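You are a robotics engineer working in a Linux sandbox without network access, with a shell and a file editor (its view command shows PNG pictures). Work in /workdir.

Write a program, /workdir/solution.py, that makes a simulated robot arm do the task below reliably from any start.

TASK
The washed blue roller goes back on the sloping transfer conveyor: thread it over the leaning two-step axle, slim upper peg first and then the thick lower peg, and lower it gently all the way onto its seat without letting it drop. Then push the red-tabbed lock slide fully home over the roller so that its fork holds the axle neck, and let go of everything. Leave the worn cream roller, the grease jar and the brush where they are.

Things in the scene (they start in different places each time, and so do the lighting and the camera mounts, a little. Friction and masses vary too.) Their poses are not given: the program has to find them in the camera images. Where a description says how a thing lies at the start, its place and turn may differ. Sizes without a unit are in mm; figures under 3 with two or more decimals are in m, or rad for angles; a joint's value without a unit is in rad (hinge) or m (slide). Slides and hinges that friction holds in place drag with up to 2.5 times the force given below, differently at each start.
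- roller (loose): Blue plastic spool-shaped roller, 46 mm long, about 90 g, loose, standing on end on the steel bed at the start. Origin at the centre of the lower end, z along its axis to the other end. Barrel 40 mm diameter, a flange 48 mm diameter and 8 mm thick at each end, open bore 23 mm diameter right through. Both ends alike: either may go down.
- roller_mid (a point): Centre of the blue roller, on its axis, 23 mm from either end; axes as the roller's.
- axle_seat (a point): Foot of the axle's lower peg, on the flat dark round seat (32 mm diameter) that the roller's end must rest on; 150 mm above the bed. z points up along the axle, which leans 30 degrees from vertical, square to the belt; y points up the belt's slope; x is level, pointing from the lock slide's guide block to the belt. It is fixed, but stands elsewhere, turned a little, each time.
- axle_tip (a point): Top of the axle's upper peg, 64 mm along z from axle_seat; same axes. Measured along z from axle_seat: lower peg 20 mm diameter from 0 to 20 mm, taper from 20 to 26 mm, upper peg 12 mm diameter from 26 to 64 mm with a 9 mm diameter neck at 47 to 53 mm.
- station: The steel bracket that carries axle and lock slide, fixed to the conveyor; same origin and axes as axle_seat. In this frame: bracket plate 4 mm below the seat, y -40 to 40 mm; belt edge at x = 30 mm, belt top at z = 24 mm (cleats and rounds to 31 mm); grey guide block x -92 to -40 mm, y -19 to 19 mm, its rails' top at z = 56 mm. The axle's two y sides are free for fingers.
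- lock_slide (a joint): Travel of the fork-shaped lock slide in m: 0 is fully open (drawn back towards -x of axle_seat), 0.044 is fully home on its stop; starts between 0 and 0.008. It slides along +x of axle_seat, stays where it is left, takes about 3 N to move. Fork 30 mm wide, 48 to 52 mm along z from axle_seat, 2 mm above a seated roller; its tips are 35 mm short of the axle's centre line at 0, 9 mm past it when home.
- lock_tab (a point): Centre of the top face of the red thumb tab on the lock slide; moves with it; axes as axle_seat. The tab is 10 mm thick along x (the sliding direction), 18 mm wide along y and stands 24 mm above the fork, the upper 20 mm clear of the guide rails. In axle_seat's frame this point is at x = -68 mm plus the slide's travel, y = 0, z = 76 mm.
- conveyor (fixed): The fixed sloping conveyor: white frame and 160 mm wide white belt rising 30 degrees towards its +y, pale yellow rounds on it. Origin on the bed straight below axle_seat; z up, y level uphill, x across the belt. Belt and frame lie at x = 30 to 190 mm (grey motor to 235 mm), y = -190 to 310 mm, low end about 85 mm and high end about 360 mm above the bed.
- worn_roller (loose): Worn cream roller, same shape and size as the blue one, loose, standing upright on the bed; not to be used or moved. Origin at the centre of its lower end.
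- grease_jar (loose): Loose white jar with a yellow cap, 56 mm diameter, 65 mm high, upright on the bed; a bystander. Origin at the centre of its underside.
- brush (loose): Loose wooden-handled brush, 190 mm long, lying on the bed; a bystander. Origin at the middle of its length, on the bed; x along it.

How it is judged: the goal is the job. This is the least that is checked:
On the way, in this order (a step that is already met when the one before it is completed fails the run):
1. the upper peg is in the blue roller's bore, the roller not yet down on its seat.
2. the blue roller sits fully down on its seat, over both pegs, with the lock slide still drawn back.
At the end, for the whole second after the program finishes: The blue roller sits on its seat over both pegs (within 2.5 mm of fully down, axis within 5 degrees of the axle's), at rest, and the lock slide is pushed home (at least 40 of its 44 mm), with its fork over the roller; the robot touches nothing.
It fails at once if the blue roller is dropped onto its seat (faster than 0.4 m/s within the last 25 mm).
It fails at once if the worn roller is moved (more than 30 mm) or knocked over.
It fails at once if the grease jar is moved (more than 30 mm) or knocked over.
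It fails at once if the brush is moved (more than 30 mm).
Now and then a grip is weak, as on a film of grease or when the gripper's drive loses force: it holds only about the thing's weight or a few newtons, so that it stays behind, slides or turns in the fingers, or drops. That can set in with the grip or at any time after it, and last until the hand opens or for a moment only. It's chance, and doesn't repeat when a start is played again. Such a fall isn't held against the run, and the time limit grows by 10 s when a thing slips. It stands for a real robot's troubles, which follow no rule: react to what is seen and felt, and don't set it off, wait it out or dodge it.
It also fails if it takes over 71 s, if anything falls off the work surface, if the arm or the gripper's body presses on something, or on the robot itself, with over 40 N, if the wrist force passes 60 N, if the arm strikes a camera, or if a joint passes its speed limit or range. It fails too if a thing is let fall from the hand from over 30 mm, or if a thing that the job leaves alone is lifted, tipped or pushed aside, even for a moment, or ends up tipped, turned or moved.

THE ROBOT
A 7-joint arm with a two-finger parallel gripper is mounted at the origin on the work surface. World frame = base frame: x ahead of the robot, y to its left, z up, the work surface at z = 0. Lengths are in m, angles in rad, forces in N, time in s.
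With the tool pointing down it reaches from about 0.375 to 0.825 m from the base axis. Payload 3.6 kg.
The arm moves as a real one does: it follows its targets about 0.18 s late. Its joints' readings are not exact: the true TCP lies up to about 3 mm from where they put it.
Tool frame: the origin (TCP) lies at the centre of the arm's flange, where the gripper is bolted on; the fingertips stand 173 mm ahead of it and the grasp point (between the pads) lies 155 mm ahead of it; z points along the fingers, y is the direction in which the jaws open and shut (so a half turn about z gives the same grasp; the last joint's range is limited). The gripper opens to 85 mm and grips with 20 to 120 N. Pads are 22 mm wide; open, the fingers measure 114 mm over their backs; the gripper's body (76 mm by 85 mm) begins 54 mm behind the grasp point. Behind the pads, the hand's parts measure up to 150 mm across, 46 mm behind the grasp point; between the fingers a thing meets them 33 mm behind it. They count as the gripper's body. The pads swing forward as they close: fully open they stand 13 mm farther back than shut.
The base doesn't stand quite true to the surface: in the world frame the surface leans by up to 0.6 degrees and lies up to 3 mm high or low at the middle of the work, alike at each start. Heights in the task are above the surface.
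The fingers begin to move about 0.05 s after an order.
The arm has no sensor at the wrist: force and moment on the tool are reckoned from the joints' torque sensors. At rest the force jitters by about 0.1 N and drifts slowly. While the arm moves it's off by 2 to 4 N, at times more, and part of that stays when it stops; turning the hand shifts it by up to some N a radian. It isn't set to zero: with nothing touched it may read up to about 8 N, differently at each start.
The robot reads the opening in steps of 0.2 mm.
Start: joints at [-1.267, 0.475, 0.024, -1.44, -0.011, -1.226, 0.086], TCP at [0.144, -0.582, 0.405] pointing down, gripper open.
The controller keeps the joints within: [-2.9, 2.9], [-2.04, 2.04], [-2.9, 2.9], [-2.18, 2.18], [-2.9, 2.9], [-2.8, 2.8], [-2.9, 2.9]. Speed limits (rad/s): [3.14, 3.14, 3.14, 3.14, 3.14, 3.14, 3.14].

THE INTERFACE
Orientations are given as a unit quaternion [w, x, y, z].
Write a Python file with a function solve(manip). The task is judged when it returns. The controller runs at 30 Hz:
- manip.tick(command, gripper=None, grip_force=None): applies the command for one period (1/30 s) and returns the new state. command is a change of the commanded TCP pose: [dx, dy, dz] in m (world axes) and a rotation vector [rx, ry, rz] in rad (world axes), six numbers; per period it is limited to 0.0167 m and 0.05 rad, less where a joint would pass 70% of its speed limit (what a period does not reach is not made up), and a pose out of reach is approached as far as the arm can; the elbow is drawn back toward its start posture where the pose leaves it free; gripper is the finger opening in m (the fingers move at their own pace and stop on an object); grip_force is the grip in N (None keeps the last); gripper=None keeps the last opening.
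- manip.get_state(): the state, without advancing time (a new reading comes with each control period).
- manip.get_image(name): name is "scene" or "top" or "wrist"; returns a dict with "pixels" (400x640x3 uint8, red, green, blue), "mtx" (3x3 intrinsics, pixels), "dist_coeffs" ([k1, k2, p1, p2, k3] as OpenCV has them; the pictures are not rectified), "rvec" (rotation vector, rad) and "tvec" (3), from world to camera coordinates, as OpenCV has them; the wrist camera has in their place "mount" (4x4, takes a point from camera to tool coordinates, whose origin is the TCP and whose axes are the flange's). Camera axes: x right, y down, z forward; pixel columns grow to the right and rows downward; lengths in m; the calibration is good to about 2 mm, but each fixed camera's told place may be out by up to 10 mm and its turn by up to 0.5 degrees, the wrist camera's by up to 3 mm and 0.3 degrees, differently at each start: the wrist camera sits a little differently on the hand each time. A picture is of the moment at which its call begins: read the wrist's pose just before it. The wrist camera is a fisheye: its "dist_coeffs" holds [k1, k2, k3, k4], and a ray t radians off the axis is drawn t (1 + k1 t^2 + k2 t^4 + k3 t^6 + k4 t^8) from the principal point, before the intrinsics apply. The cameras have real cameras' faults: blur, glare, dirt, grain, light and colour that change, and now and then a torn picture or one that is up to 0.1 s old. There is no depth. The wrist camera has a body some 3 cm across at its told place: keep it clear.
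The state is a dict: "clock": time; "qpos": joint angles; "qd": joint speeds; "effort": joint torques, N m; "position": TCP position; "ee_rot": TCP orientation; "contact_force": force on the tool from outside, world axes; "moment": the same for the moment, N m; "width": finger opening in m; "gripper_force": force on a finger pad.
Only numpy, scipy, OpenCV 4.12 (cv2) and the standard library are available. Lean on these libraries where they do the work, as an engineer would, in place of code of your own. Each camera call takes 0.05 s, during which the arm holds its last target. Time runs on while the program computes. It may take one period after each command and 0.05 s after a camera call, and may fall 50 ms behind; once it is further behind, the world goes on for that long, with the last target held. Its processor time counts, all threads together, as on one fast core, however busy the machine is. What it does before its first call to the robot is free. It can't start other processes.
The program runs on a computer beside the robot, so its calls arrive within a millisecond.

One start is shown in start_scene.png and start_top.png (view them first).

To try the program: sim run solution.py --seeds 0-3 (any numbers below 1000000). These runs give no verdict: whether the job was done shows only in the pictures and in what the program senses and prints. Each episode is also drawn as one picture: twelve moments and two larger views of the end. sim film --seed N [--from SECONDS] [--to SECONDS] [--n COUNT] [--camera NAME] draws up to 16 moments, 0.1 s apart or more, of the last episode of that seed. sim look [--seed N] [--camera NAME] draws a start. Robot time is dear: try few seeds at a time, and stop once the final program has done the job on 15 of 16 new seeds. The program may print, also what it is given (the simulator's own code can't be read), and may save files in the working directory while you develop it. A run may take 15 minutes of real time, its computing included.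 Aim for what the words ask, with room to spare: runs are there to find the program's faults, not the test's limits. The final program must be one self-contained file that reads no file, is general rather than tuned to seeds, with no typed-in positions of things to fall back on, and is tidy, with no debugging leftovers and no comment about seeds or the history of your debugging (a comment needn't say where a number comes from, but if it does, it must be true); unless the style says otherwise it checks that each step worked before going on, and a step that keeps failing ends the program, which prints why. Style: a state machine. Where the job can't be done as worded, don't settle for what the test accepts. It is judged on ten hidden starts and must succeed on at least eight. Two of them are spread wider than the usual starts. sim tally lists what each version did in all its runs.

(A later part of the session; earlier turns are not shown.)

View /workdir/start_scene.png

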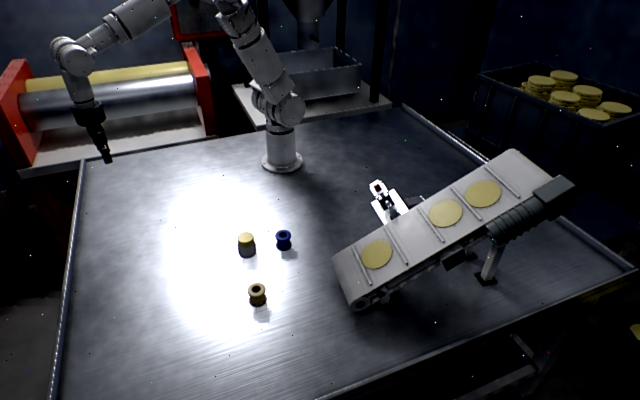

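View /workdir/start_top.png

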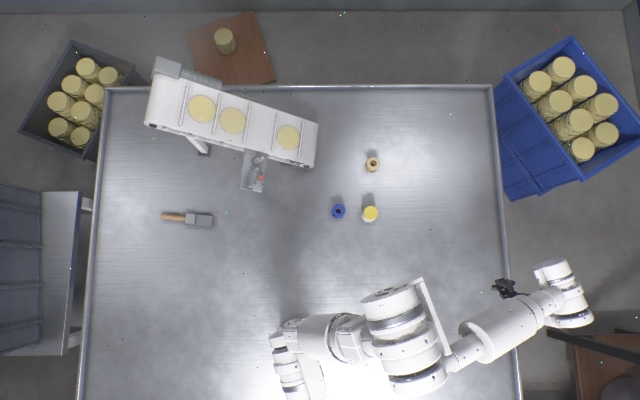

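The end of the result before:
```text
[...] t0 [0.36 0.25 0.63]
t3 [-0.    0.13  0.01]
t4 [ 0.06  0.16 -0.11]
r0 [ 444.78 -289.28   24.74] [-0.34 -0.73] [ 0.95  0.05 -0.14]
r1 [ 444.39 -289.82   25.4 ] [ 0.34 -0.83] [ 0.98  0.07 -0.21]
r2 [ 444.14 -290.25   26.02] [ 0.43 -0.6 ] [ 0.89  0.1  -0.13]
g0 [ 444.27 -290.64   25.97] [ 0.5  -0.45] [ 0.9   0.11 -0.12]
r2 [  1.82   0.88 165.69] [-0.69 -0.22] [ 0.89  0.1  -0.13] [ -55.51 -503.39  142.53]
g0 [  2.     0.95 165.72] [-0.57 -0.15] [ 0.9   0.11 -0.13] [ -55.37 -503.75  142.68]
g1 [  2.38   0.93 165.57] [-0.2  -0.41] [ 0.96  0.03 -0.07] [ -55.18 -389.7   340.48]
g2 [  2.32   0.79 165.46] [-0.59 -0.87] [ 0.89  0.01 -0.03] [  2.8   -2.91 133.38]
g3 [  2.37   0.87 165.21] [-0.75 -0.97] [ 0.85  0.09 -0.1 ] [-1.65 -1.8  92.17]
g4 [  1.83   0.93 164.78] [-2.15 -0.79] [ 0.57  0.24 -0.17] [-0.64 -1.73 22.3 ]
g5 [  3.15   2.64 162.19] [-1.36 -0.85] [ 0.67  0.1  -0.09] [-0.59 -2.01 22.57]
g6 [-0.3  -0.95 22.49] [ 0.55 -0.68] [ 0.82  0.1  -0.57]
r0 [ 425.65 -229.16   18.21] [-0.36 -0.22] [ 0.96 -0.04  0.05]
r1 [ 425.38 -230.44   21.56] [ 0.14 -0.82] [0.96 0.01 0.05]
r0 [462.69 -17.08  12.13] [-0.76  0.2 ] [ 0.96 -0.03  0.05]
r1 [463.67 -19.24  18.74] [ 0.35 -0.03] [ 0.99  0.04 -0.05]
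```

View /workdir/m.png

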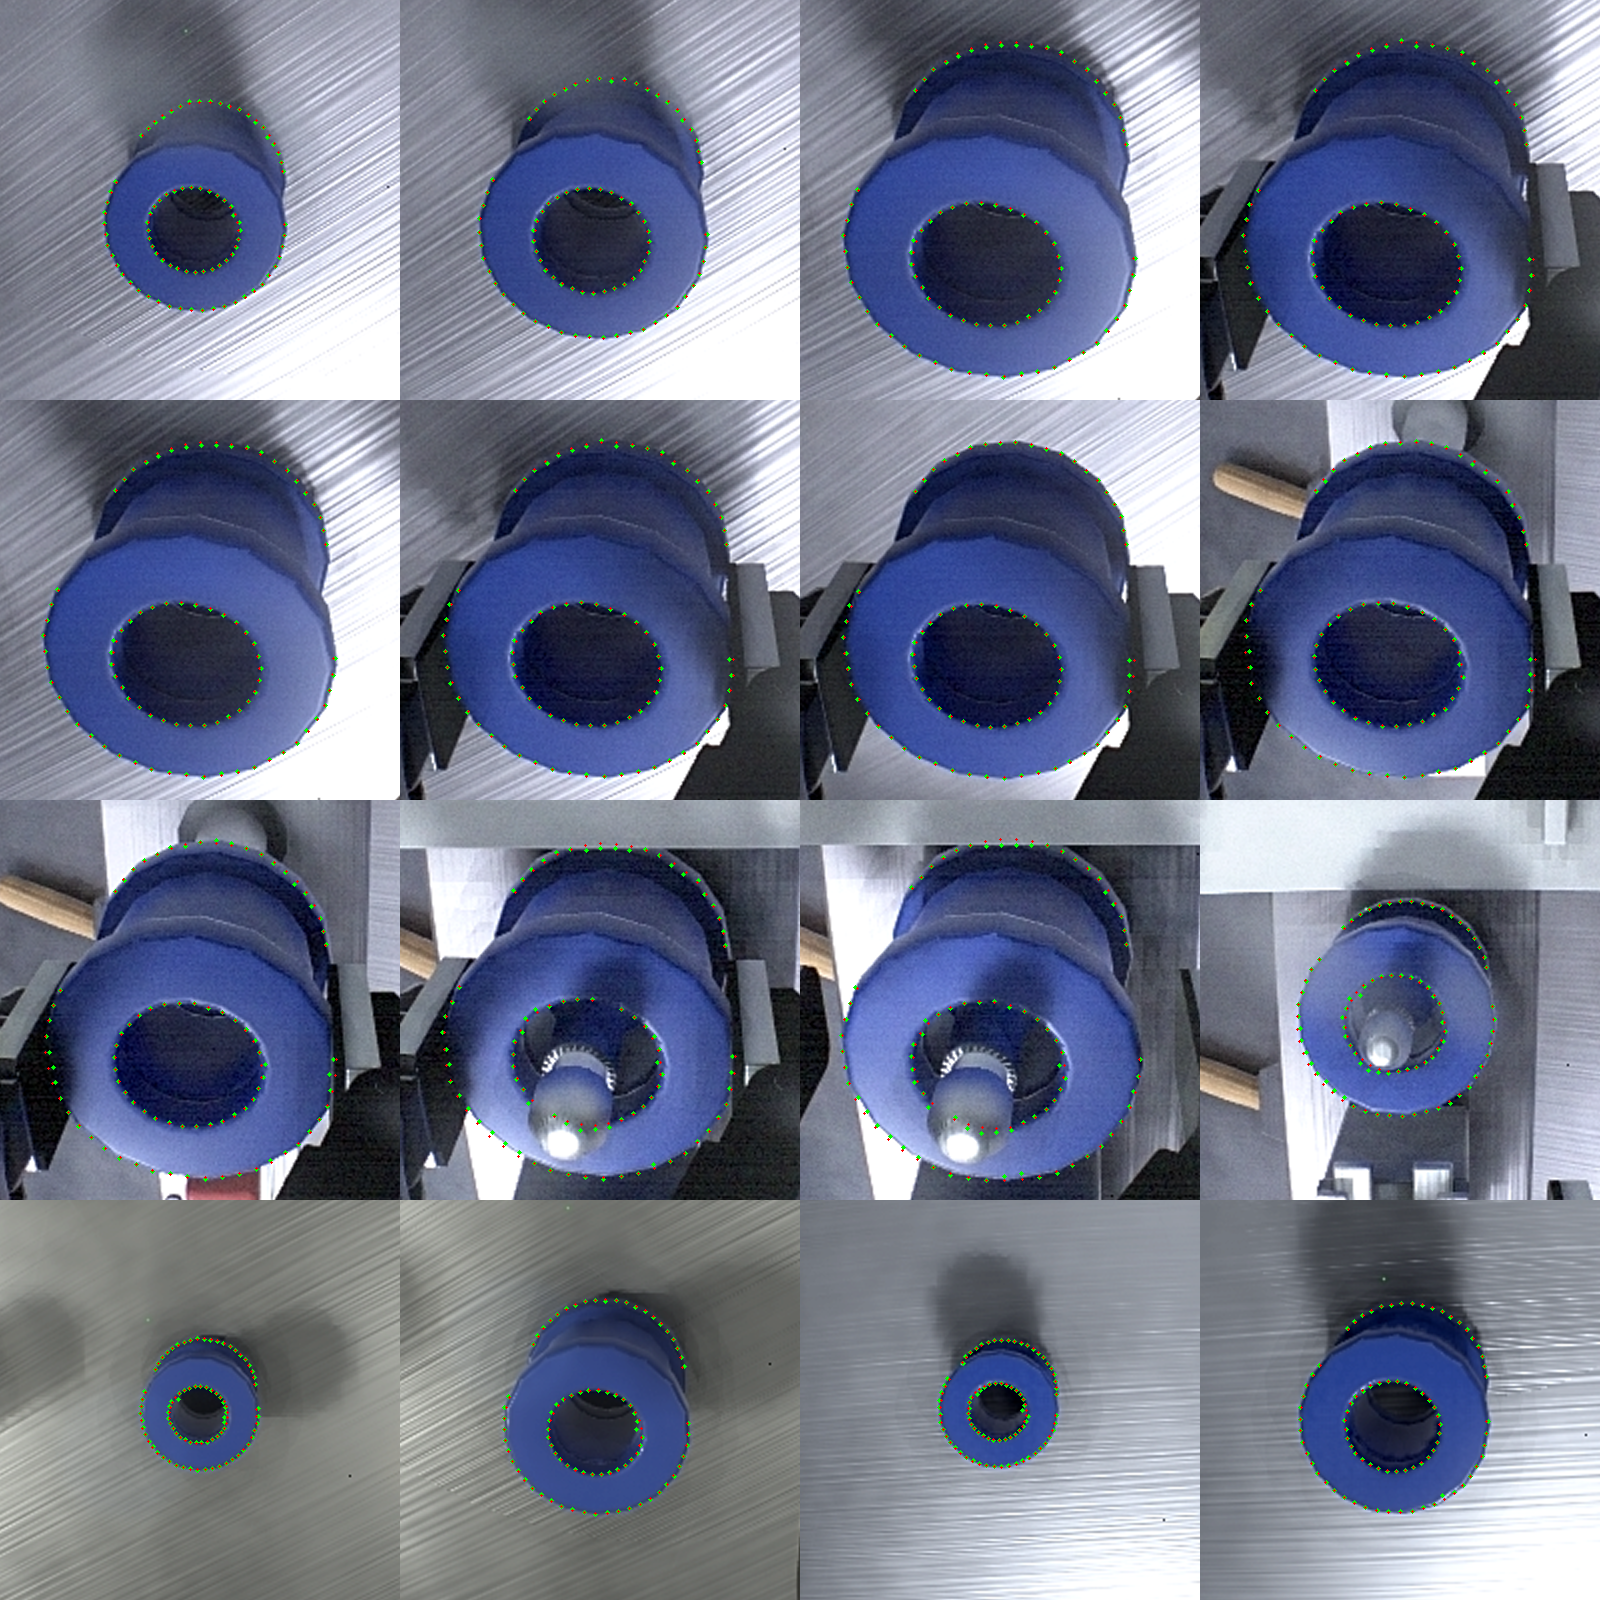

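```bash
cd /workdir; cat > solution.py <<'E'
"""Put the blue roller on the conveyor's axle and push the lock slide home.

The fixed cameras give rough places; the wrist camera gives exact ones, by fitting the known
shapes to edges in its pictures. Roller and axle are measured with that one camera, so most of
its mounting error cancels. The job itself is the state machine in class Job.

Lengths are in m. The station frame is that of axle_seat.
"""
from collections import Counter, deque, namedtuple
from functools import cached_property
from itertools import product

import cv2
import numpy as np
from scipy import ndimage, optimize
from scipy.spatial.transform import Rotation

DT = 1 / 30
MM = 1e-3
UP = np.array([0.0, 0.0, 1.0])
DOWN = np.diag([1.0, -1.0, -1.0])       # tool orientation that points along a frame's -z

LEAN = np.radians(30)
SEAT_HEIGHT = 0.150
ROLLER_HALF = 0.023
ROLLER_RADIUS = 0.024
FLANGE_MID = 0.019                      # roller's centre to the middle of a flange
TAB_BACK = -0.073                       # station x of the tab's rear face, slide drawn back
SLIDE_TRAVEL = 0.044

FINGERTIP = 0.173
PAD_HALF = 0.011
HOLD_DEPTH = 0.168                      # tool z of a held roller's centre; leaves room for the axle tip
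OPEN_WIDTH = 0.068
GRIP_FORCE = 60.0

HOVER = 0.082                           # roller's lower end above the seat: clear of axle and tab
ON_UPPER_PEG = 0.034                    # the same, threaded on but short of the taper
SEATED = 0.003                          # the same, as measured when it is down
STATION_VIEW = (-0.025, 0.010, 0.265)   # TCP in the station frame for a close look

# Spheres (x, y, z, radius) round the hand in the tool frame: fingers, body, wrist, camera.
HAND = MM * np.array(
    [(0, s * y, z, r) for s in (-1, 1) for y, z, r in ((42, 160, 13), (48, 140, 17), (55, 115, 22))]
    + [(0, 0, 65, 48), (0, 0, 20, 48), (0, 0, -40, 60), (0, 0, -110, 60), (77, 20, 30, 25)])
# Boxes (low corner, high corner) in the station frame: belt, plate, guide block with tab, axle.
FIXTURES = MM * np.array([
    [(30, -225, -300), (235, 380, 31)], [(-100, -40, -150), (30, 40, -4)],
    [(-105, -19, -4), (-27, 19, 76)], [(-10, -10, 0), (10, 10, 64)]])


class Failure(Exception):
    """The job cannot go on."""


# ---------------------------------------------------------------- geometry

Roller = namedtuple("Roller", "centre axis")


class Frame(namedtuple("Frame", "origin rot")):
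    def world(self, points):
        return self.origin + np.asarray(points) @ self.rot.T

    def local(self, points):
        return (np.asarray(points) - self.origin) @ self.rot


def turn(rotvec):
    return Rotation.from_rotvec(rotvec).as_matrix()


def unit(v):
    return v / np.linalg.norm(v)


def angle(a, b):
    """Angle between two unit vectors, in degrees."""
    return np.degrees(np.arccos(np.clip(a @ b, -1, 1)))


def swing(a, b):
    """The smallest rotation that takes direction a to direction b."""
    return Rotation.align_vectors([b], [a])[0].as_matrix()


def bearing(point):
    return np.arctan2(point[1], point[0])


def station_frame(x):
    """The station frame for x = (seat x, y, z, yaw)."""
    return Frame(np.array(x[:3]), turn(x[3] * UP) @ turn([LEAN, 0, 0]))


def circle(centre, radius, count, span=360):
    """Points and tangents on an arc about z, centred on +x; given in mm and degrees."""
    a = np.radians(span * ((np.arange(count) + 0.5) / count - 0.5))
    cos, sin = np.cos(a), np.sin(a)
    return MM * (centre + radius * np.c_[cos, sin, 0 * a]), np.c_[-sin, cos, 0 * a]


def line(start, end, count):
    """Points and tangents on a straight edge; given in mm."""
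    return MM * np.linspace(start, end, count), np.tile(unit(np.subtract(end, start)), (count, 1))


def join(parts):
    return [np.concatenate(column) for column in zip(*parts)]


# ---------------------------------------------------------------- pictures

class View:
    """A picture together with its camera's pose in the world."""

    def __init__(self, image, tool):
        self.pixels = image["pixels"]
        self.matrix = np.array(image["mtx"], float)
        self.distortion = np.array(image["dist_coeffs"], float)
        self.tool = tool
        if "mount" in image:
            mount = np.array(image["mount"])
            self.lens = cv2.fisheye
            self.camera = Frame(tool.world(mount[:3, 3]), tool.rot @ mount[:3, :3])
        else:
            rot = turn(np.ravel(image["rvec"])).T
            self.lens = cv2
            self.camera = Frame(-rot @ np.ravel(image["tvec"]), rot)

    def project(self, points):
        local = self.camera.local(points).reshape(-1, 1, 3)
        zero = np.zeros(3)
        return self.lens.projectPoints(local, zero, zero, self.matrix, self.distortion)[0].reshape(-1, 2)

    def rays(self, pixels):
        pixels = np.asarray(pixels, float).reshape(-1, 1, 2)
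        flat = self.lens.undistortPoints(pixels, self.matrix, self.distortion).reshape(-1, 2)
        return np.c_[flat, np.ones(len(flat))] @ self.camera.rot.T

    def on_plane(self, pixels, point, normal=UP):
        rays = self.rays(pixels)
        return self.camera.origin + rays * ((point - self.camera.origin) @ normal / (rays @ normal))[:, None]

    @cached_property
    def rgb(self):
        """Smoothed colour planes, white-balanced on the mostly grey scene."""
        sample = self.pixels[::8, ::8].reshape(-1, 3) + 1.0
        sample = sample[sample[:, 1] >= np.median(sample[:, 1])]
        gain = np.median(sample[:, 1:2] / sample, axis=0).astype(np.float32)
        return cv2.split(cv2.GaussianBlur(self.pixels * gain, (0, 0), 0.8))

    @cached_property
    def grey(self):
        return np.log(sum(self.rgb) / 3 + 10)

    @cached_property
    def blue(self):
        r, g, b = self.rgb
        return (b - (r + g) / 2) / (b + 60)

    @cached_property
    def red(self):
        r, g, b = self.rgb
        return cv2.medianBlur((r - g - np.maximum(g - b, 0)) / (r + 30), 3)

    @cached_property
    def yellow(self):
        r, g, b = self.rgb
        return (np.minimum(r, g) - b) / (g + 20)


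def sample(image, pixels):
    return ndimage.map_coordinates(image, [pixels[..., 1], pixels[..., 0]], order=1, mode="nearest")


def blobs(mask, min_area):
    """The pixels (column, row) of each patch in the mask, largest patch first."""
    count, labels, stats, _ = cv2.connectedComponentsWithStats(mask.astype(np.uint8))
    area = stats[:, cv2.CC_STAT_AREA]
    return [np.argwhere(labels == i)[:, ::-1].astype(float)
            for i in sorted(range(1, count), key=lambda i: -area[i]) if area[i] >= min_area]


def edge_normals(view, frame, points, tangents):
    """Model edge points in the picture, and their normals (outward for a circle seen from +z)."""
    pixels = view.project(frame.world(points))
    along = view.project(frame.world(points + 1e-4 * tangents)) - pixels
    along /= np.linalg.norm(along, axis=1, keepdims=True)
    return pixels, np.c_[-along[:, 1], along[:, 0]]


def find_edges(image, pixels, normals, polarity, reach):
    """The strongest step within reach along each normal: rising (+1), falling (-1) or either (0)."""
    steps = np.arange(-reach - 1, reach + 1.25, 0.5)
    scan = pixels[:, None] + normals[:, None] * steps[:, None]
    aside = (normals[:, ::-1] * [1, -1])[:, None]
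    slope = np.gradient(sum(sample(image, scan + k * aside) for k in (-1, 0, 1)) / 3, axis=1)
    slope = slope * polarity if polarity else abs(slope)
    nearness = 1 - 0.4 * (steps / steps[-1]) ** 2
    best = np.argmax((slope * nearness)[:, 1:-1], axis=1) + 1
    before, peak, after = (slope[np.arange(len(best)), best + k] for k in (-1, 0, 1))
    vertex = np.clip(0.5 * (before - after) / np.minimum(before - 2 * peak + after, -1e-9), -1, 1)
    inside = (pixels > 3).all(1) & (pixels < np.array(image.shape[::-1]) - 4).all(1)
    return pixels + normals * (steps[best] + 0.5 * vertex)[:, None], inside & (peak > 0.008)


def fit_edges(view, frame_of, edges_of, x, reaches):
    """Refine x (a position, then angles) so that the model's edges lie on the picture's.

    Returns x and the share of the edge points that match to about a pixel.
    """
    scale = [MM] * 3 + [0.015] * (len(x) - 3)
    for reach in reaches:
        frame, matches = frame_of(x), []
        for image, (points, tangents), polarity in edges_of(frame):
            pixels, normals = edge_normals(view, frame, points, tangents)
            matches.append((points, normals, *find_edges(image, pixels, normals, polarity, reach)))
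        points, normals, found, valid = join(matches)
        fit = optimize.least_squares(
            lambda x: ((view.project(frame_of(x).world(points)) - found) * normals).sum(1) * valid,
            x, loss="cauchy", f_scale=reach / 4, x_scale=scale, ftol=1e-3, max_nfev=15)
        x = fit.x
    return x, np.mean(valid & (abs(fit.fun) < 1.2))


# ---------------------------------------------------------------- the station in pictures

# Edges (points and tangents, polarity) in the station frame: the dark seat, the four dark screw
# heads on the guide rails, the belt's edge, and the plate's sides inside their bevels.
STATION_EDGES = [
    (circle((0, 0, -1.5), 15.7, 30, span=200), 1),
    (join([circle((x, y, 56.5), 2.5, 10) for x in (-48.5, -84.5) for y in (-15.5, 15.5)]), 1),
    (line((29.7, -110, 24), (29.7, 110, 24), 30), 0),
    (join([line((-70, y, -4), (20, y, -4), 10) for y in (-39, 39)]), 0)]


def on_bed(point):
    """Whether the point is over the part of the bed in front of the robot."""
    return 0.1 < point[0] < 0.9 and abs(point[1]) < 0.68


def spot_station(view):
    """Rough (x, y, z, yaw) from a fixed camera: a red tab with yellow rounds where its belt should be."""
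    tab = np.array([-0.064, 0, 0.070])
    tab_height = station_frame([0, 0, SEAT_HEIGHT, 0]).world(tab)[2]
    belt = np.array(list(product(np.linspace(0.07, 0.15, 7), np.linspace(-0.15, 0.27, 36), [0.028])))
    yellow = np.clip(view.yellow, 0, 0.2)
    best, best_score = None, 0.008
    for pixels in blobs(view.red > 0.1, 6):
        place = view.on_plane(pixels.mean(0), tab_height * UP)[0]
        if len(pixels) > 250 or not on_bed(place):
            continue
        redness = min(sample(view.red, pixels).max(), 0.4)
        for yaw in np.radians(np.arange(-75, 76, 1.5)):
            x = np.r_[station_frame([*place, yaw]).world(-tab), yaw]
            score = redness * sample(yellow, view.project(station_frame(x).world(belt))).mean()
            if score > best_score:
                best, best_score = x, score
    return best


def search_station(view, x):
    """The best match for the station's edges on a grid of level shifts and turns round x."""
    gradient = np.dstack(np.gradient(cv2.GaussianBlur(view.grey, (0, 0), 1.0))[::-1])
    last_pixel = np.array(view.grey.shape[::-1]) - 1
    shifts = np.array(list(product(np.arange(-33, 34, 1.5), repeat=2)))
    results = []
    for yaw in x[3] + np.radians(np.arange(-6, 7, 1.5)):
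        frame, score = station_frame([*x[:3], yaw]), 0
        for (points, tangents), polarity in STATION_EDGES:
            pixels, normals = edge_normals(view, frame, points, tangents)
            per_mm = [view.project(frame.world(points) + step) - pixels for step in MM * np.eye(3)[:2]]
            at = np.clip(np.rint(pixels + np.tensordot(shifts, per_mm, 1)), 0, last_pixel).astype(int)
            slope = (gradient[at[..., 1], at[..., 0]] * normals).sum(2)
            score = score + np.clip(slope * polarity if polarity else abs(slope), -0.04, 0.04).sum(1)
        results.append((score.max(), np.r_[x[:2] + MM * shifts[score.argmax()], x[2], yaw]))
    return max(results, key=lambda result: result[0])[1]


def fit_station(view, x):
    """Exact (x, y, z, yaw) from a wrist picture, or None if the model does not match."""
    edges = [(view.grey, shape, polarity) for shape, polarity in STATION_EDGES]
    x, share = fit_edges(view, station_frame, lambda frame: edges, x, (5, 3, 2, 2))
    return x if share > 0.6 else None


def slide_travel(view, station):
    """The lock slide's travel, from where the red tab is in a wrist picture; None if unseen."""
    corners = MM * np.array(list(product((-72.5, -63.5), (-8.5, 8.5), (52, 75.5))))

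    def outline(*travels):
        points = np.vstack([corners + [travel, 0, 0] for travel in travels])
        return cv2.convexHull(view.project(station.world(points)).astype(np.float32))

    def middle(hull):
        moments = cv2.moments(hull)
        return np.array([moments["m10"], moments["m01"]]) / moments["m00"]

    track = np.zeros(view.red.shape, np.uint8)
    cv2.fillConvexPoly(track, outline(-0.006, SLIDE_TRAVEL + 0.006).astype(np.int32), 1)
    red = view.red * cv2.dilate(track, np.ones((7, 7)))
    patches = blobs(red > max(0.03, 0.4 * red.max()), 0.4 * cv2.contourArea(outline(0)))
    if not patches:
        return None
    seen = middle(cv2.convexHull(patches[0].astype(np.float32)))
    return optimize.minimize_scalar(lambda travel: np.sum((middle(outline(travel)) - seen) ** 2),
                                    bounds=(-0.01, 0.055), method="bounded").x


# ---------------------------------------------------------------- loose things in pictures

RIMS = join([circle((0, 0, z), 23.7, 48) for z in (22.5, -22.5)])
COMPASS = circle((0, 0, 0), 1000, 40)[0][:, :2]


def spot_roller(view):
    """Rough place of the blue roller from a fixed camera, or None."""
    for pixels in blobs(view.blue > 0.15, 30):
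        place = view.on_plane(pixels.mean(0), ROLLER_HALF * UP)[0]
        size = np.sqrt(len(pixels)) * view.camera.local(place)[2] / view.matrix[0, 0]
        if on_bed(place) and 0.025 < size < 0.08:
            return place
    return None


def spot_bystanders(view, station):
    """Upright cylinders (x, y, radius, height) round the jar, the worn roller and the brush."""
    cylinders = []
    for pixels in blobs(view.yellow > 0.09, 25):
        on_belt = station.local(view.on_plane(pixels.mean(0), station.world(0.028 * UP), station.rot[:, 2]))[0]
        points = view.on_plane(pixels, 0.045 * UP)
        middle = points.mean(0)
        if not on_bed(middle) or (0.03 < on_belt[0] < 0.19 and -0.22 < on_belt[1] < 0.36):
            continue
        spread, axes = np.linalg.eigh(np.cov(points[:, :2].T))
        if spread[1] > 5 * spread[0]:       # the brush's handle; its head may be at either end
            cylinders += [(*(middle[:2] + s * axes[:, 1]), 0.03, 0.035) for s in np.linspace(-0.13, 0.13, 11)]
        else:
            cylinders.append((*middle[:2], 0.032, 0.068))
    return np.reshape(cylinders, (-1, 4))


def roller_frames(axis):
    """The roller's frame as a function of (centre, two tilts away from the given axis)."""
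    rot = swing(UP, axis)
    return lambda x: Frame(x[:3], rot @ turn([x[3], x[4], 0]))


def fit_roller(view, guess):
    """Fit the roller's outline and bore, starting from a near guess. Returns (Roller, share matched)."""
    blue, brightness = 3 * view.blue, np.log(view.rgb[2] + 15)

    def edges_of(frame):
        camera = frame.local(view.camera.origin)
        end = np.sign(camera[2])
        points, tangents = RIMS
        hull = cv2.convexHull(view.project(frame.world(points)).astype(np.float32), returnPoints=False)[:, 0]
        facing = np.sign(camera[2] - points[hull, 2])[:, None]
        edges = [(blue, (points[hull], facing * tangents[hull]), -1)]
        if abs(camera[2]) - ROLLER_HALF > 0.4 * np.linalg.norm(camera):
            points, tangents = circle((0, 0, 23 * end), 11.9, 32)
            edges.append((brightness, (points, end * tangents), 1))
        return edges

    frame_of = roller_frames(guess.axis)
    x, share = fit_edges(view, frame_of, edges_of, np.r_[guess.centre, 0, 0], (10, 6, 3, 2))
    return Roller(x[:3], frame_of(x).rot[:, 2]), share


def guess_rollers(view):
    """The few poses whose outlines best match the largest blue patch in a wrist picture."""
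    mask = cv2.morphologyEx((view.blue > 0.16).astype(np.uint8), cv2.MORPH_OPEN, np.ones((5, 5)))
    patches = blobs(mask, 1200)
    if not patches:
        return []
    extents = (patches[0] @ COMPASS.T).max(0)
    ray = unit(view.rays(patches[0].mean(0))[0])
    centre = view.camera.origin + ray * view.matrix[0, 0] * 0.05 / np.sqrt(len(patches[0]))
    results = []
    for around, tilt in product(np.radians(np.arange(0, 360, 60)), np.radians((25, 70))):
        frame_of = roller_frames(swing(UP, ray) @ turn(around * UP) @ turn([tilt, 0, 0]) @ UP)
        fit = optimize.least_squares(
            lambda x: (view.project(frame_of(x).world(RIMS[0][::2])) @ COMPASS.T).max(0) - extents,
            np.r_[centre, 0, 0], loss="soft_l1", x_scale=[MM] * 3 + [0.02] * 2, ftol=0.01, max_nfev=12)
        results.append((fit.cost, Roller(fit.x[:3], frame_of(fit.x).rot[:, 2])))
    guesses = []
    for _, roller in sorted(results, key=lambda result: result[0]):
        if all(abs(roller.axis @ other.axis) < 0.98 for other in guesses):
            guesses.append(roller)
    return guesses[:3]


def measure_roller(view, guess):
    """The roller in a wrist picture, its axis pointing to the hand's side; None if nothing matches."""
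    fits = [fit_roller(view, guess)]
    if fits[0][1] < 0.7:
        fits += [fit_roller(view, other) for other in guess_rollers(view)]
    roller, share = max(fits, key=lambda fit: fit[1])
    if share < 0.5:
        return None
    return roller if roller.axis @ view.tool.rot[:, 2] < 0 else Roller(roller.centre, -roller.axis)


# ---------------------------------------------------------------- the arm

class Arm:
    """Smooth and guarded motions. `target` mirrors the controller's commanded pose."""

    def __init__(self, manip):
        self.manip = manip
        self.state = manip.get_state()
        self.target = self.tool
        self.forces = deque([self.state["contact_force"]], maxlen=6)

    @property
    def tool(self):
        rot = Rotation.from_quat(self.state["ee_rot"], scalar_first=True).as_matrix()
        return Frame(np.array(self.state["position"]), rot)

    @property
    def holding(self):
        return 0.034 < self.state["width"] < 0.060

    def step(self, pose, width=None):
        spin = Rotation.from_matrix(pose.rot @ self.target.rot.T).as_rotvec()
        self.state = self.manip.tick(np.r_[pose.origin - self.target.origin, spin], width, GRIP_FORCE)
        self.target = pose
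        self.forces.append(self.state["contact_force"])

    def wait(self, seconds, width=None):
        for _ in range(round(seconds / DT)):
            self.step(self.target, width)

    def settle(self):
        """Wait until the arm is still, then take the pose that it reached for the commanded one."""
        recent = deque(maxlen=7)
        for _ in range(45):
            self.step(self.target)
            recent.append(self.state["position"])
            if len(recent) == recent.maxlen and np.ptp(recent, axis=0).max() < 0.3 * MM:
                self.target = self.tool
                return

    def grip(self, width):
        """Order a finger opening and wait until the fingers have stopped."""
        self.wait(0.2, width)
        for _ in range(15):
            before = self.state["width"]
            self.wait(0.1)
            if abs(self.state["width"] - before) < 0.3 * MM:
                return

    def path(self, goal, arch=0.0):
        """The pose at a share of the way to the goal: straight, or arched upward."""
        start = self.target
        spin = Rotation.from_matrix(goal.rot @ start.rot.T).as_rotvec()
        return lambda s: Frame(start.origin + s * (goal.origin - start.origin) + 4 * s * (1 - s) * arch * UP,
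                               turn(s * spin) @ start.rot)

    def move(self, goal, speed=0.2, arch=0.0, width=None):
        """A minimum-jerk move with the given peak speed."""
        pose_at = self.path(goal, arch)
        length = np.linalg.norm(goal.origin - self.target.origin) + 2 * arch
        rotation = Rotation.from_matrix(goal.rot @ self.target.rot.T).magnitude()
        seconds = max(1.875 * length / speed, 1.875 * rotation / 1.1, min(0.3 + 15 * length, 0.9))
        for t in np.linspace(0, 1, int(seconds / DT) + 2)[1:]:
            self.step(pose_at(t ** 3 * (10 - 15 * t + 6 * t * t)), width)

    def shift(self, offset, **options):
        self.move(Frame(self.target.origin + offset, self.target.rot), **options)

    def go(self, goal, **options):
        """Move to the goal, come to rest, and make sure of having arrived."""
        self.move(goal, **options)
        self.settle()
        if np.linalg.norm(self.target.origin - goal.origin) > 0.006:
            self.move(goal)
            self.settle()
            if np.linalg.norm(self.tool.origin - goal.origin) > 0.012:
                raise Failure(f"the arm cannot reach {goal.origin.round(3)}")

    def probe(self, direction, distance, speed, force_limit, slow_zone=0.0):
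        """Advance until the way is blocked (True), or the distance is covered or the load is lost (False)."""
        start, bias, loaded = self.target, np.mean(self.forces, axis=0), self.holding
        done = pace = 0.0
        while done < distance and (self.holding or not loaded):
            wanted = 0.008 if distance - done < slow_zone else speed
            pace += np.clip(wanted - pace, -0.08 * DT, 0.08 * DT)
            done = min(done + pace * DT, distance)
            self.step(Frame(start.origin + done * direction, start.rot))
            force = np.mean(list(self.forces)[-3:], axis=0) - bias
            if -force @ direction > force_limit or np.linalg.norm(force) > 22:
                reached = (self.tool.origin - start.origin) @ direction
                self.step(Frame(start.origin + reached * direction, start.rot))
                return True
        return False

    def look(self, camera="wrist"):
        self.state = self.manip.get_state()
        return View(self.manip.get_image(camera), self.tool)


# ---------------------------------------------------------------- the job

class Job:
    """The state machine. Each state does one step, checks it, and returns the next state."""

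    MAX_VISITS = {"survey": 3, "measure_station": 3, "find_roller": 5, "inspect_roller": 6, "lower": 8,
                  "push_slide": 3}

    def __init__(self, manip):
        self.arm = Arm(manip)
        self.park = self.arm.tool       # leaves the bed open to the fixed cameras
        self.station_pose = None        # (x, y, z, yaw)
        self.bystanders = np.empty((0, 4))
        self.roller = None              # where it was last seen lying or standing free
        self.held = None                # its pose in the tool frame while it is in the hand
        self.stand = None               # its centre where it last stood on the bed
        self.trouble = "no cause recorded"

    def run(self):
        visits, state = Counter(), self.survey
        while state:
            name = state.__name__
            visits[name] += 1
            if visits[name] > self.MAX_VISITS.get(name, 4):
                raise Failure(f"step '{name}' keeps failing: {self.trouble}")
            print(f"{self.arm.state['clock']:5.1f} s  {name}")
            state = state()

    def recover(self, trouble, state):
        self.trouble = trouble
        print(f"         {trouble}")
        return state

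    # -- helpers

    @property
    def station(self):
        return station_frame(self.station_pose)

    def over_station(self, point):
        """The tool at a point of the station frame, along the axle, its jaws on the axle's free sides."""
        return Frame(self.station.world(point), self.station.rot @ DOWN)

    def height_on_axle(self, roller):
        """How far the roller's lower end is above the seat; None if it is not in line with the axle."""
        centre = self.station.local(roller.centre)
        in_line = np.hypot(*centre[:2]) < 0.012 and angle(roller.axis, self.station.rot[:, 2]) < 25
        return centre[2] - ROLLER_HALF if in_line and centre[2] > 0.01 else None

    def clearance(self, pose):
        """The least gap between the hand, with its load, and the conveyor or a bystander."""
        spheres = HAND if self.held is None else np.vstack([HAND, [*self.held.centre, 0.033]])
        centres, radii = pose.world(spheres[:, :3])[:, None], spheres[:, 3:]
        local = self.station.local(centres)
        to_boxes = np.linalg.norm(local - np.clip(local, FIXTURES[:, 0], FIXTURES[:, 1]), axis=2)
        beside = np.linalg.norm(centres[..., :2] - self.bystanders[:, :2], axis=2) - self.bystanders[:, 2]
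        above = centres[..., 2] - self.bystanders[:, 3]
        to_cylinders = np.hypot(np.maximum(beside, 0), np.maximum(above, 0))
        return (np.hstack([to_boxes, to_cylinders]) - radii).min()

    def roomiest(self, poses):
        """The pose that best combines room round the hand with an easy posture for the wrist."""
        def merit(pose):
            outward = turn(bearing(pose.origin) * UP)[:, 0]
            twist = angle(unit(pose.rot[:, 0] * [1, 1, 0]), outward)
            stretch = max(pose.rot[:, 2] @ outward - 0.25, 0)
            return min(self.clearance(pose), 0.03) - 5e-5 * twist - 1e-3 * max(twist - 100, 0) - 0.1 * stretch

        best = max(poses, key=merit)
        if self.clearance(best) < 0.002:
            raise Failure("there is no room for the hand at the roller")
        return best

    def from_above(self, point):
        """The roomiest pose with the TCP at the point and the tool pointing down."""
        yaws = bearing(point) + np.radians(np.arange(-90, 91, 10))
        return self.roomiest([Frame(point, turn(yaw * UP) @ DOWN) for yaw in yaws])

    def travel(self, goal, speed=0.4, width=None):
        """Go to the goal on the lowest path that keeps clear of everything."""
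        needed = min(0.02, self.clearance(self.arm.target), self.clearance(goal)) - 0.003
        for arch in np.arange(0, 0.2, 0.025):
            pose_at = self.arm.path(goal, arch)
            if all(self.clearance(pose_at(s)) > needed for s in np.linspace(0, 1, 25)):
                return self.arm.go(goal, speed=speed, arch=arch, width=width)
        raise Failure(f"there is no free path to {goal.origin.round(3)}")

    def see_roller(self, guess):
        """The roller as two wrist pictures agree on it, or None."""
        seen = []
        for _ in range(4):
            roller = measure_roller(self.arm.look(), seen[-1] if seen else guess)
            if roller is None:
                continue
            for other in seen:
                if np.linalg.norm(other.centre - roller.centre) < 0.002 and abs(other.axis @ roller.axis) > 0.998:
                    axis = roller.axis + np.sign(other.axis @ roller.axis) * other.axis
                    return Roller((other.centre + roller.centre) / 2, unit(axis))
            seen.append(roller)
        return None

    def see_held(self):
        """Measure the roller's pose in the hand anew; returns its pose in the world, or None."""
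        tool = self.arm.tool
        roller = self.see_roller(Roller(tool.world(self.held.centre), tool.rot @ self.held.axis))
        tool = self.arm.tool
        if roller is None or np.linalg.norm(tool.local(roller.centre) - HOLD_DEPTH * UP) > 0.045:
            return None
        self.held = Roller(tool.local(roller.centre), roller.axis @ tool.rot)
        return roller

    def take_hold(self):
        """Close the fingers on the roller; returns whether they hold it."""
        self.arm.grip(0.0)
        tool = self.arm.tool
        self.held = Roller(tool.local(self.roller.centre), self.roller.axis @ tool.rot)
        return self.arm.holding

    def let_go(self):
        self.arm.grip(OPEN_WIDTH)
        self.held = None

    def threading_pose(self, height):
        """The tool pose that puts the held roller in line with the axle, its end that far above the seat."""
        rot = self.station.rot @ DOWN
        if angle(self.held.axis, -UP) > 3:
            rot = rot @ swing(self.held.axis, -UP)
        return Frame(self.station.world((height + ROLLER_HALF) * UP) - rot @ self.held.centre, rot)

    def withdraw(self):
        """Open the hand at the station and draw it back along the axle."""
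        self.let_go()
        x, y, z = self.station.local(self.arm.target.origin)
        self.arm.move(Frame(self.station.world((x, y, max(z, 0.25))), self.arm.target.rot))
        self.arm.go(self.over_station(np.array(STATION_VIEW) + [0.01, 0, 0.01]))

    # -- states

    def survey(self):
        """Find the station, the roller and the bystanders roughly."""
        for camera in ("top", "scene"):
            view = self.arm.look(camera)
            if self.station_pose is None:
                self.station_pose = spot_station(view)
            if self.station_pose is not None and self.roller is None:
                place = spot_roller(view)
                if place is not None:
                    self.roller = Roller(place, UP)
                    self.bystanders = spot_bystanders(view, self.station)
                    return self.measure_station
        missing = "lock slide's red tab" if self.station_pose is None else "blue roller"
        return self.recover(f"the fixed cameras do not show the {missing}", self.survey)

    def measure_station(self):
        """Fix the axle's pose from a far and a near wrist view, which must agree."""
        aside = np.random.default_rng(round(self.arm.state["clock"])).uniform(-0.015, 0.015)
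        self.travel(self.over_station((-0.02, aside, 0.32)), speed=0.45, width=OPEN_WIDTH)
        view = self.arm.look()
        far = fit_station(view, search_station(view, self.station_pose))
        if far is None:
            return self.recover("the station is not recognised in the wrist picture", self.measure_station)
        self.station_pose = far
        self.arm.go(self.over_station(STATION_VIEW))
        near = [x for x in (fit_station(self.arm.look(), far) for _ in range(3)) if x is not None]
        if len(near) < 2 or np.linalg.norm(np.median(near, axis=0)[:3] - far[:3]) > 0.004:
            return self.recover("the views of the station disagree", self.measure_station)
        self.station_pose = np.median(near, axis=0)
        return self.inspect_roller

    def find_roller(self):
        """Look for a lost roller with the fixed cameras, moving the arm aside if it hides it."""
        for arm_aside in (False, True):
            if arm_aside:
                self.travel(self.park, speed=0.45)
            for camera in ("top", "scene"):
                place = spot_roller(self.arm.look(camera))
                while place is not None:
                    self.arm.wait(0.3)
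                    before, place = place, spot_roller(self.arm.look(camera))
                    if place is not None and np.linalg.norm(place - before) < 0.004:
                        self.roller = Roller(place, UP)
                        return self.inspect_roller
        raise Failure("the roller is not to be seen on the bed")

    def inspect_roller(self):
        """Measure the roller from above, and tell whether it stands or lies."""
        rough = self.roller.centre
        self.travel(self.from_above(np.r_[rough[:2], 0.30]), width=OPEN_WIDTH)
        roller = self.see_roller(self.roller)
        if roller is None:
            return self.recover("the roller is not recognised in the wrist picture", self.find_roller)
        self.roller = roller
        if self.stand is None:      # the fixed camera misplaces the bystanders as it does the roller
            self.bystanders[:, :2] += roller.centre[:2] - rough[:2]
            self.stand = roller.centre
        tilt = angle(roller.axis, UP)
        if abs(roller.centre[2] - self.stand[2]) > 0.02 or 20 < tilt < 70:
            return self.recover("the roller is not resting on the bed", self.find_roller)
        return self.pick_standing if tilt < 45 else self.pick_lying

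    def pick_standing(self):
        """Grip the standing roller by its upper flange."""
        pose = self.from_above(self.roller.centre + HOLD_DEPTH * UP)
        self.travel(Frame(pose.origin + 0.05 * UP, pose.rot))
        roller = self.see_roller(self.roller)
        if roller is None or np.linalg.norm(roller.centre - self.roller.centre) > 0.02:
            return self.recover("the roller is not under the hand", self.inspect_roller)
        self.roller, self.stand = Roller(roller.centre, UP), roller.centre
        self.arm.go(Frame(roller.centre + HOLD_DEPTH * UP, pose.rot), speed=0.1)
        return self.lift if self.take_hold() else self.recover("the fingers missed the roller", self.start_over)

    def pick_lying(self):
        """Grip a lying roller by one flange, the hand leaning 45 degrees, so that it can be stood up."""
        sight = self.roller.centre - self.arm.look().camera.origin
        centre = self.roller.centre + sight * (self.stand[2] + 0.001 - self.roller.centre[2]) / sight[2]
        level = unit(self.roller.axis * [1, 1, 0])
        poses = []
        for axis, side in product((level, -level), (1, -1)):
            z, y = -unit(UP + axis), side * np.cross(UP, axis)
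            poses.append(Frame(centre + FLANGE_MID * axis - 0.158 * z, np.c_[np.cross(y, z), y, z]))
        pose = self.roomiest(poses)
        self.roller = Roller(centre, -np.sign(level @ pose.rot[:, 2]) * level)
        self.travel(Frame(pose.origin + 0.06 * UP, pose.rot))
        self.arm.go(pose, speed=0.1)
        if not self.take_hold():
            return self.recover("the fingers missed the roller", self.start_over)
        self.arm.go(Frame(pose.origin + 0.06 * UP, pose.rot))
        return self.set_down

    def lift(self):
        """Lift the roller a little and check that it follows the hand, then lift it clear."""
        self.see_held()
        gripped = self.held
        self.arm.shift(0.012 * UP)
        self.arm.wait(0.3)
        if not self.arm.holding:
            return self.recover("the roller stayed behind", self.start_over)
        if self.see_held() is None or np.linalg.norm(self.held.centre - gripped.centre) > 0.003:
            return self.recover("the roller slips in the fingers", self.set_down)
        self.arm.shift(0.075 * UP, speed=0.25)
        return self.carry if self.arm.holding else self.recover("the roller fell", self.start_over)

    def carry(self):
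        """Bring the roller over the axle's tip and check how it sits in the hand."""
        self.travel(self.threading_pose(HOVER))
        if not self.arm.holding:
            return self.recover("the roller fell on the way", self.leave_axle)
        if self.see_held() is None:
            return self.recover("the roller is not recognised in the hand", self.set_down)
        x, _, depth = self.held.centre
        if angle(self.held.axis, -UP) > 12 or abs(x) > 0.009 or not -0.01 < depth - HOLD_DEPTH < 0.02:
            return self.recover("the roller has shifted too far in the fingers", self.set_down)
        return self.thread

    def thread(self):
        """Pass the roller over the upper peg."""
        self.arm.move(self.threading_pose(HOVER - 0.006))
        self.arm.wait(0.2)
        blocked = self.arm.probe(-self.station.rot[:, 2], HOVER - 0.006 - ON_UPPER_PEG, 0.03, 8.0)
        if not self.arm.holding:
            return self.recover("the roller slid out of the fingers", self.leave_axle)
        if blocked:
            self.arm.go(self.threading_pose(HOVER))
            return self.recover("the roller met the peg instead of passing over it", self.carry)
        self.arm.settle()
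        return self.lower

    def lower(self):
        """Lower the roller over the taper and the lower peg until it is felt and seen on its seat."""
        if not self.arm.holding:
            return self.recover("the roller slid out of the fingers", self.leave_axle)
        self.see_held()
        height = self.station.local(self.arm.tool.world(self.held.centre))[2] - ROLLER_HALF
        if height < SEATED:
            return self.leave_axle
        if self.held.centre[2] < HOLD_DEPTH - 0.016 and height < 0.028:
            return self.recover("the roller was pushed up between the fingers", self.leave_axle)
        self.trouble = f"the roller stops {height / MM:.0f} mm above its seat"
        self.arm.move(self.threading_pose(height + 0.001))
        self.arm.probe(-self.station.rot[:, 2], height + 0.005, 0.02, 8.0, slow_zone=0.009)
        self.arm.wait(0.3)
        return self.lower

    def leave_axle(self):
        """Let go, draw back, and see where the roller is."""
        self.withdraw()
        roller = self.see_roller(Roller(self.station.world(ROLLER_HALF * UP), self.station.rot[:, 2]))
        height = None if roller is None else self.height_on_axle(roller)
        if height is None:
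            return self.recover("the roller is not on the axle", self.find_roller)
        self.roller = roller
        if height > SEATED:
            return self.recover(f"the roller hangs {height / MM:.0f} mm above its seat", self.regrip_on_axle)
        return self.push_slide

    def regrip_on_axle(self):
        """Take hold again of a roller that hangs on the axle."""
        centre = self.station.local(self.roller.centre)
        self.arm.go(self.over_station(centre + (HOLD_DEPTH + 0.045) * UP))
        self.arm.go(self.over_station(centre + HOLD_DEPTH * UP), speed=0.08)
        return self.lower if self.take_hold() else self.recover("the fingers missed the roller", self.leave_axle)

    def set_down(self):
        """Put the held roller back on the bed, on end if the hand can lean that far."""
        if not self.arm.holding:
            return self.recover("the roller fell", self.start_over)
        self.see_held()
        upright = angle(self.held.axis, -UP) < 58
        rot = DOWN @ swing(self.held.axis, -UP) if upright else DOWN
        slant = (rot @ self.held.axis)[2]
        rest = self.stand + UP * (ROLLER_HALF * (abs(slant) - 1) + ROLLER_RADIUS * np.sqrt(max(1 - slant ** 2, 0)))
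        if np.linalg.norm(self.arm.tool.world(self.held.centre) - rest) < 0.02 and angle(self.held.axis, -UP) < 20:
            rots = [swing(self.arm.target.rot @ self.held.axis, UP) @ self.arm.target.rot]
        else:
            rots = [turn(yaw * UP) @ rot for yaw in np.radians(np.arange(0, 360, 10))]
        pose = self.roomiest([Frame(rest - rot @ self.held.centre, rot) for rot in rots])
        self.travel(Frame(pose.origin + 0.012 * UP, pose.rot))
        self.arm.probe(-UP, 0.017, 0.015, 6.0)
        self.arm.wait(0.2)
        self.roller = Roller(rest, UP)
        return self.start_over

    def start_over(self):
        """Open the hand over the bed, rise, and look at the roller afresh."""
        self.let_go()
        self.arm.shift(UP * max(0.27 - self.arm.target.origin[2], 0.01))
        return self.inspect_roller

    def push_slide(self):
        """Push the tab with the shut fingertips until the slide meets its stop."""
        start, level = TAB_BACK - PAD_HALF - 0.009, FINGERTIP + 0.063
        self.arm.move(self.over_station((start, 0, level + 0.03)), width=0.0)
        self.arm.go(self.over_station((start, 0, level)), speed=0.1)
        along = self.station.rot[:, 0]
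        self.arm.probe(along, 0.009 + SLIDE_TRAVEL + 0.009, 0.025, 13.0, slow_zone=0.013)
        self.arm.shift(-0.005 * along)
        self.arm.shift(0.04 * self.station.rot[:, 2])
        self.arm.settle()
        return self.check_slide

    def check_slide(self):
        """See that the slide is home."""
        travels = [t for t in (slide_travel(self.arm.look(), self.station) for _ in range(3)) if t is not None]
        if not travels:
            return self.recover("the red tab is not to be seen", self.push_slide)
        travel = np.median(travels)
        if travel < SLIDE_TRAVEL - 0.003:
            return self.recover(f"the slide stopped at {travel / MM:.0f} mm", self.push_slide)
        print(f"Done: the roller is on its seat and the slide is home ({travel / MM:.1f} mm).")
        return None


def solve(manip):
    try:
        Job(manip).run()
    except Failure as why:
        print(f"Stopped: {why}")
E
cat > harness.py <<'E'

# ======== dev harness
import pickle, time
_solve=solve
class _M:
    def __init__(s,m): s.m=m; s.log=[]; s.ims=[]; s.hook=None
    def get_state(s): return s.m.get_state()
    def tick(s,c,g=None,f=None):
        if s.hook: g=s.hook(g)
        st=s.m.tick(c,g,f); s.log.append(np.r_[st['clock'],st['position'],st['contact_force'],st['width'],st['gripper_force'],st['qpos'],st['ee_rot']]); return st
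    def get_image(s,n):
        st=s.m.get_state(); im=s.m.get_image(n); s.ims.append((n,st,im)); return im
_fe=fit_edges; _shares=[]
def fit_edges(*a):
    r=_fe(*a); _shares.append(round(float(r[1]),2)); return r
def solve(manip):
    np.set_printoptions(precision=1,suppress=True,linewidth=200)
    m=_M(manip); j=Job(m); sr=j.see_roller
    def see(g):
        r=sr(g); t=j.arm.tool
        if r is not None: print('            tool',t.local(r.centre)*1e3,round(angle(r.axis,-t.rot[:,2]),1),'st',j.station.local(r.centre)*1e3,'w',round(j.arm.state['width']*1e3,1),round(j.arm.state['gripper_force']),_shares)
        else: print('            none',_shares)
        _shares.clear(); return r
    j.see_roller=see
    if 'inject' in globals(): m.hook=inject(j)
    try: j.run()
    except Failure as e: print('Stopped:',e)
    finally:
        key=int(abs(m.ims[0][2]['tvec'][0])*1e6); L=np.array(m.log)
        print('key',key,'station',j.station_pose[:3]*1e3,round(np.degrees(j.station_pose[3]),1),'stand',j.stand*1e3 if j.stand is not None else None,'by',len(j.bystanders),'q max',abs(L[:,9:16]).max(0),'q6',L[:,14].max().round(2))
        pickle.dump(dict(log=L,ims=m.ims,x=j.station_pose,by=j.bystanders),open('d/r_%d.pkl'%key,'wb'))
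E
cat > t7.py <<'E'
from solution import *
import pickle,glob,time
np.set_printoptions(precision=1,suppress=True,linewidth=200)
V=lambda r:View(r[0],Frame(r[1],r[2]))
for f in sorted(glob.glob('d/p0*')):
    d=pickle.load(open(f,'rb'))
    for c in ['top','scene']:
        v=View(d[c],None); x=spot_station(v); print(c,x*1e3 if x is not None else x,spot_roller(v)*1e3, x is not None and spot_bystanders(v,station_frame(x))[:,:3].round(2).tolist())
for f in sorted(glob.glob('d/p[12]*')):
    d=pickle.load(open(f,'rb')); t=time.time(); v=V(d['top']); x=spot_station(v); r=spot_roller(v); print(f,x*1e3,r*1e3,len(spot_bystanders(v,station_frame(x))),time.time()-t)
    t=time.time(); v=V(d['s0']); x=search_station(v,x); print(x*1e3,time.time()-t); x=fit_station(v,x); print(x*1e3,time.time()-t)
    for n in ['s1','s2','s3','g6','t3','t4']:
        if n in d: print(n,slide_travel(V(d[n]),station_frame(x))*1e3)
    for n in ['r0','r1','r2','g1','g2','g4','g6']:
        if n in d:
            v=V(d[n]);t=time.time(); m=measure_roller(v,Roller(r+[.05,0,0],UP)); print(n,m and (v.tool.local(m.centre)*1e3,m.axis@v.tool.rot*57),time.time()-t)
E
python3 t7.py
```

```text
top [ 574.1  205.7  150.  -183.3] [ 440.6 -233.9   23. ] [[0.51, -0.12, 0.03], [0.59, -0.26, 0.03], [0.42, 0.29, 0.03], [0.43, 0.31, 0.03], [0.43, 0.34, 0.03], [0.44, 0.36, 0.03], [0.44, 0.39, 0.03], [0.44, 0.42, 0.03], [0.45, 0.44, 0.03], [0.45, 0.47, 0.03], [0.46, 0.49, 0.03], [0.46, 0.52, 0.03], [0.47, 0.54, 0.03]]
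scene [ 565.9  202.5  150.  -235.6] [ 430.1 -225.9   23. ] [[0.6, -0.26, 0.03], [0.48, -0.11, 0.03]]
top [537.  200.5 150.  209.4] [469.  -13.9  23. ] [[0.46, -0.28, 0.03], [0.55, -0.21, 0.03], [0.36, 0.29, 0.03], [0.37, 0.32, 0.03], [0.38, 0.34, 0.03], [0.39, 0.37, 0.03], [0.4, 0.39, 0.03], [0.42, 0.41, 0.03], [0.43, 0.44, 0.03], [0.44, 0.46, 0.03], [0.45, 0.48, 0.03], [0.46, 0.51, 0.03], [0.47, 0.53, 0.03]]
scene [555.8 180.9 150.  209.4] [484.8 -32.8  23. ] [[0.59, -0.24, 0.03], [0.46, -0.29, 0.03]]
d/p1_1548.pkl [ 574.1  205.7  150.  -183.3] [ 440.6 -233.9   23. ] 13 0.1369476318359375
[ 560.6  202.7  150.  -183.3] 0.24986600875854492
[ 560.5  201.3  152.9 -173.1] 0.28952789306640625
s1 3.105636221917379
s2 2.994463621918076
s3 2.9949748007203674
r0 (array([-10.2,  -0.9, 382.2]), array([ -0.2,   0.6, -57. ])) 0.326465368270874
r1 (array([ -9.5,   0.7, 248.7]), array([  0.5,   0.9, -57. ])) 0.366290807723999
d/p1_5998.pkl [ 675.5  160.9  150.  -157.1] [459.9 -20.3  23. ] 13 0.11291265487670898
[ 678.5  166.9  150.  -157.1] 0.2163066864013672
[ 679.5  165.7  151.4 -169.1] 0.2444617748260498
s1 6.215969995142941
s2 6.152755749384865
s3 5.789314646997508
r0 (array([  8.5,  -7. , 387.8]), array([ -0.8,   0.1, -57. ])) 0.3040177822113037
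r1 (array([ 10.5,  -3.4, 251.2]), array([  0.2,   0.3, -57. ])) 0.5184421539306641
d/p2_4905.pkl [515.2 213.8 150.  -52.4] [ 447.3 -297.7   23. ] 13 0.14670705795288086
[521.2 216.8 150.  -52.4] 0.3123135566711426
[521.4 215.1 154.3 -42.1] 0.34419822692871094
s1 -2.1697830862782848
s2 -0.4417548918367483
s3 -0.3087679757440015
g6 -0.31562171923903887
t3 40.893299418957476
t4 40.83378120009391
r0 (array([ -4.8,  -4.8, 254.7]), array([ -0. ,   0.8, -57. ])) 0.2797880172729492
r1 (array([  2.4,   0.6, 209.2]), array([  0.7,   0.5, -57. ])) 0.33867740631103516
r2 None 0.5057077407836914
g1 (array([  2.4,   0.9, 165.6]), array([  0.2,   0.4, -57. ])) 0.5263059139251709
g2 (array([  2.3,   0.8, 165.5]), array([  0.6,   0.8, -57. ])) 0.44191980361938477
g4 (array([  2. ,   0.9, 164.5]), array([  2. ,   1.1, -57. ])) 0.43142175674438477
g6 (array([ 21. ,   2.4, 244. ]), array([  0.5,   0.7, -57. ])) 0.2982199192047119
```

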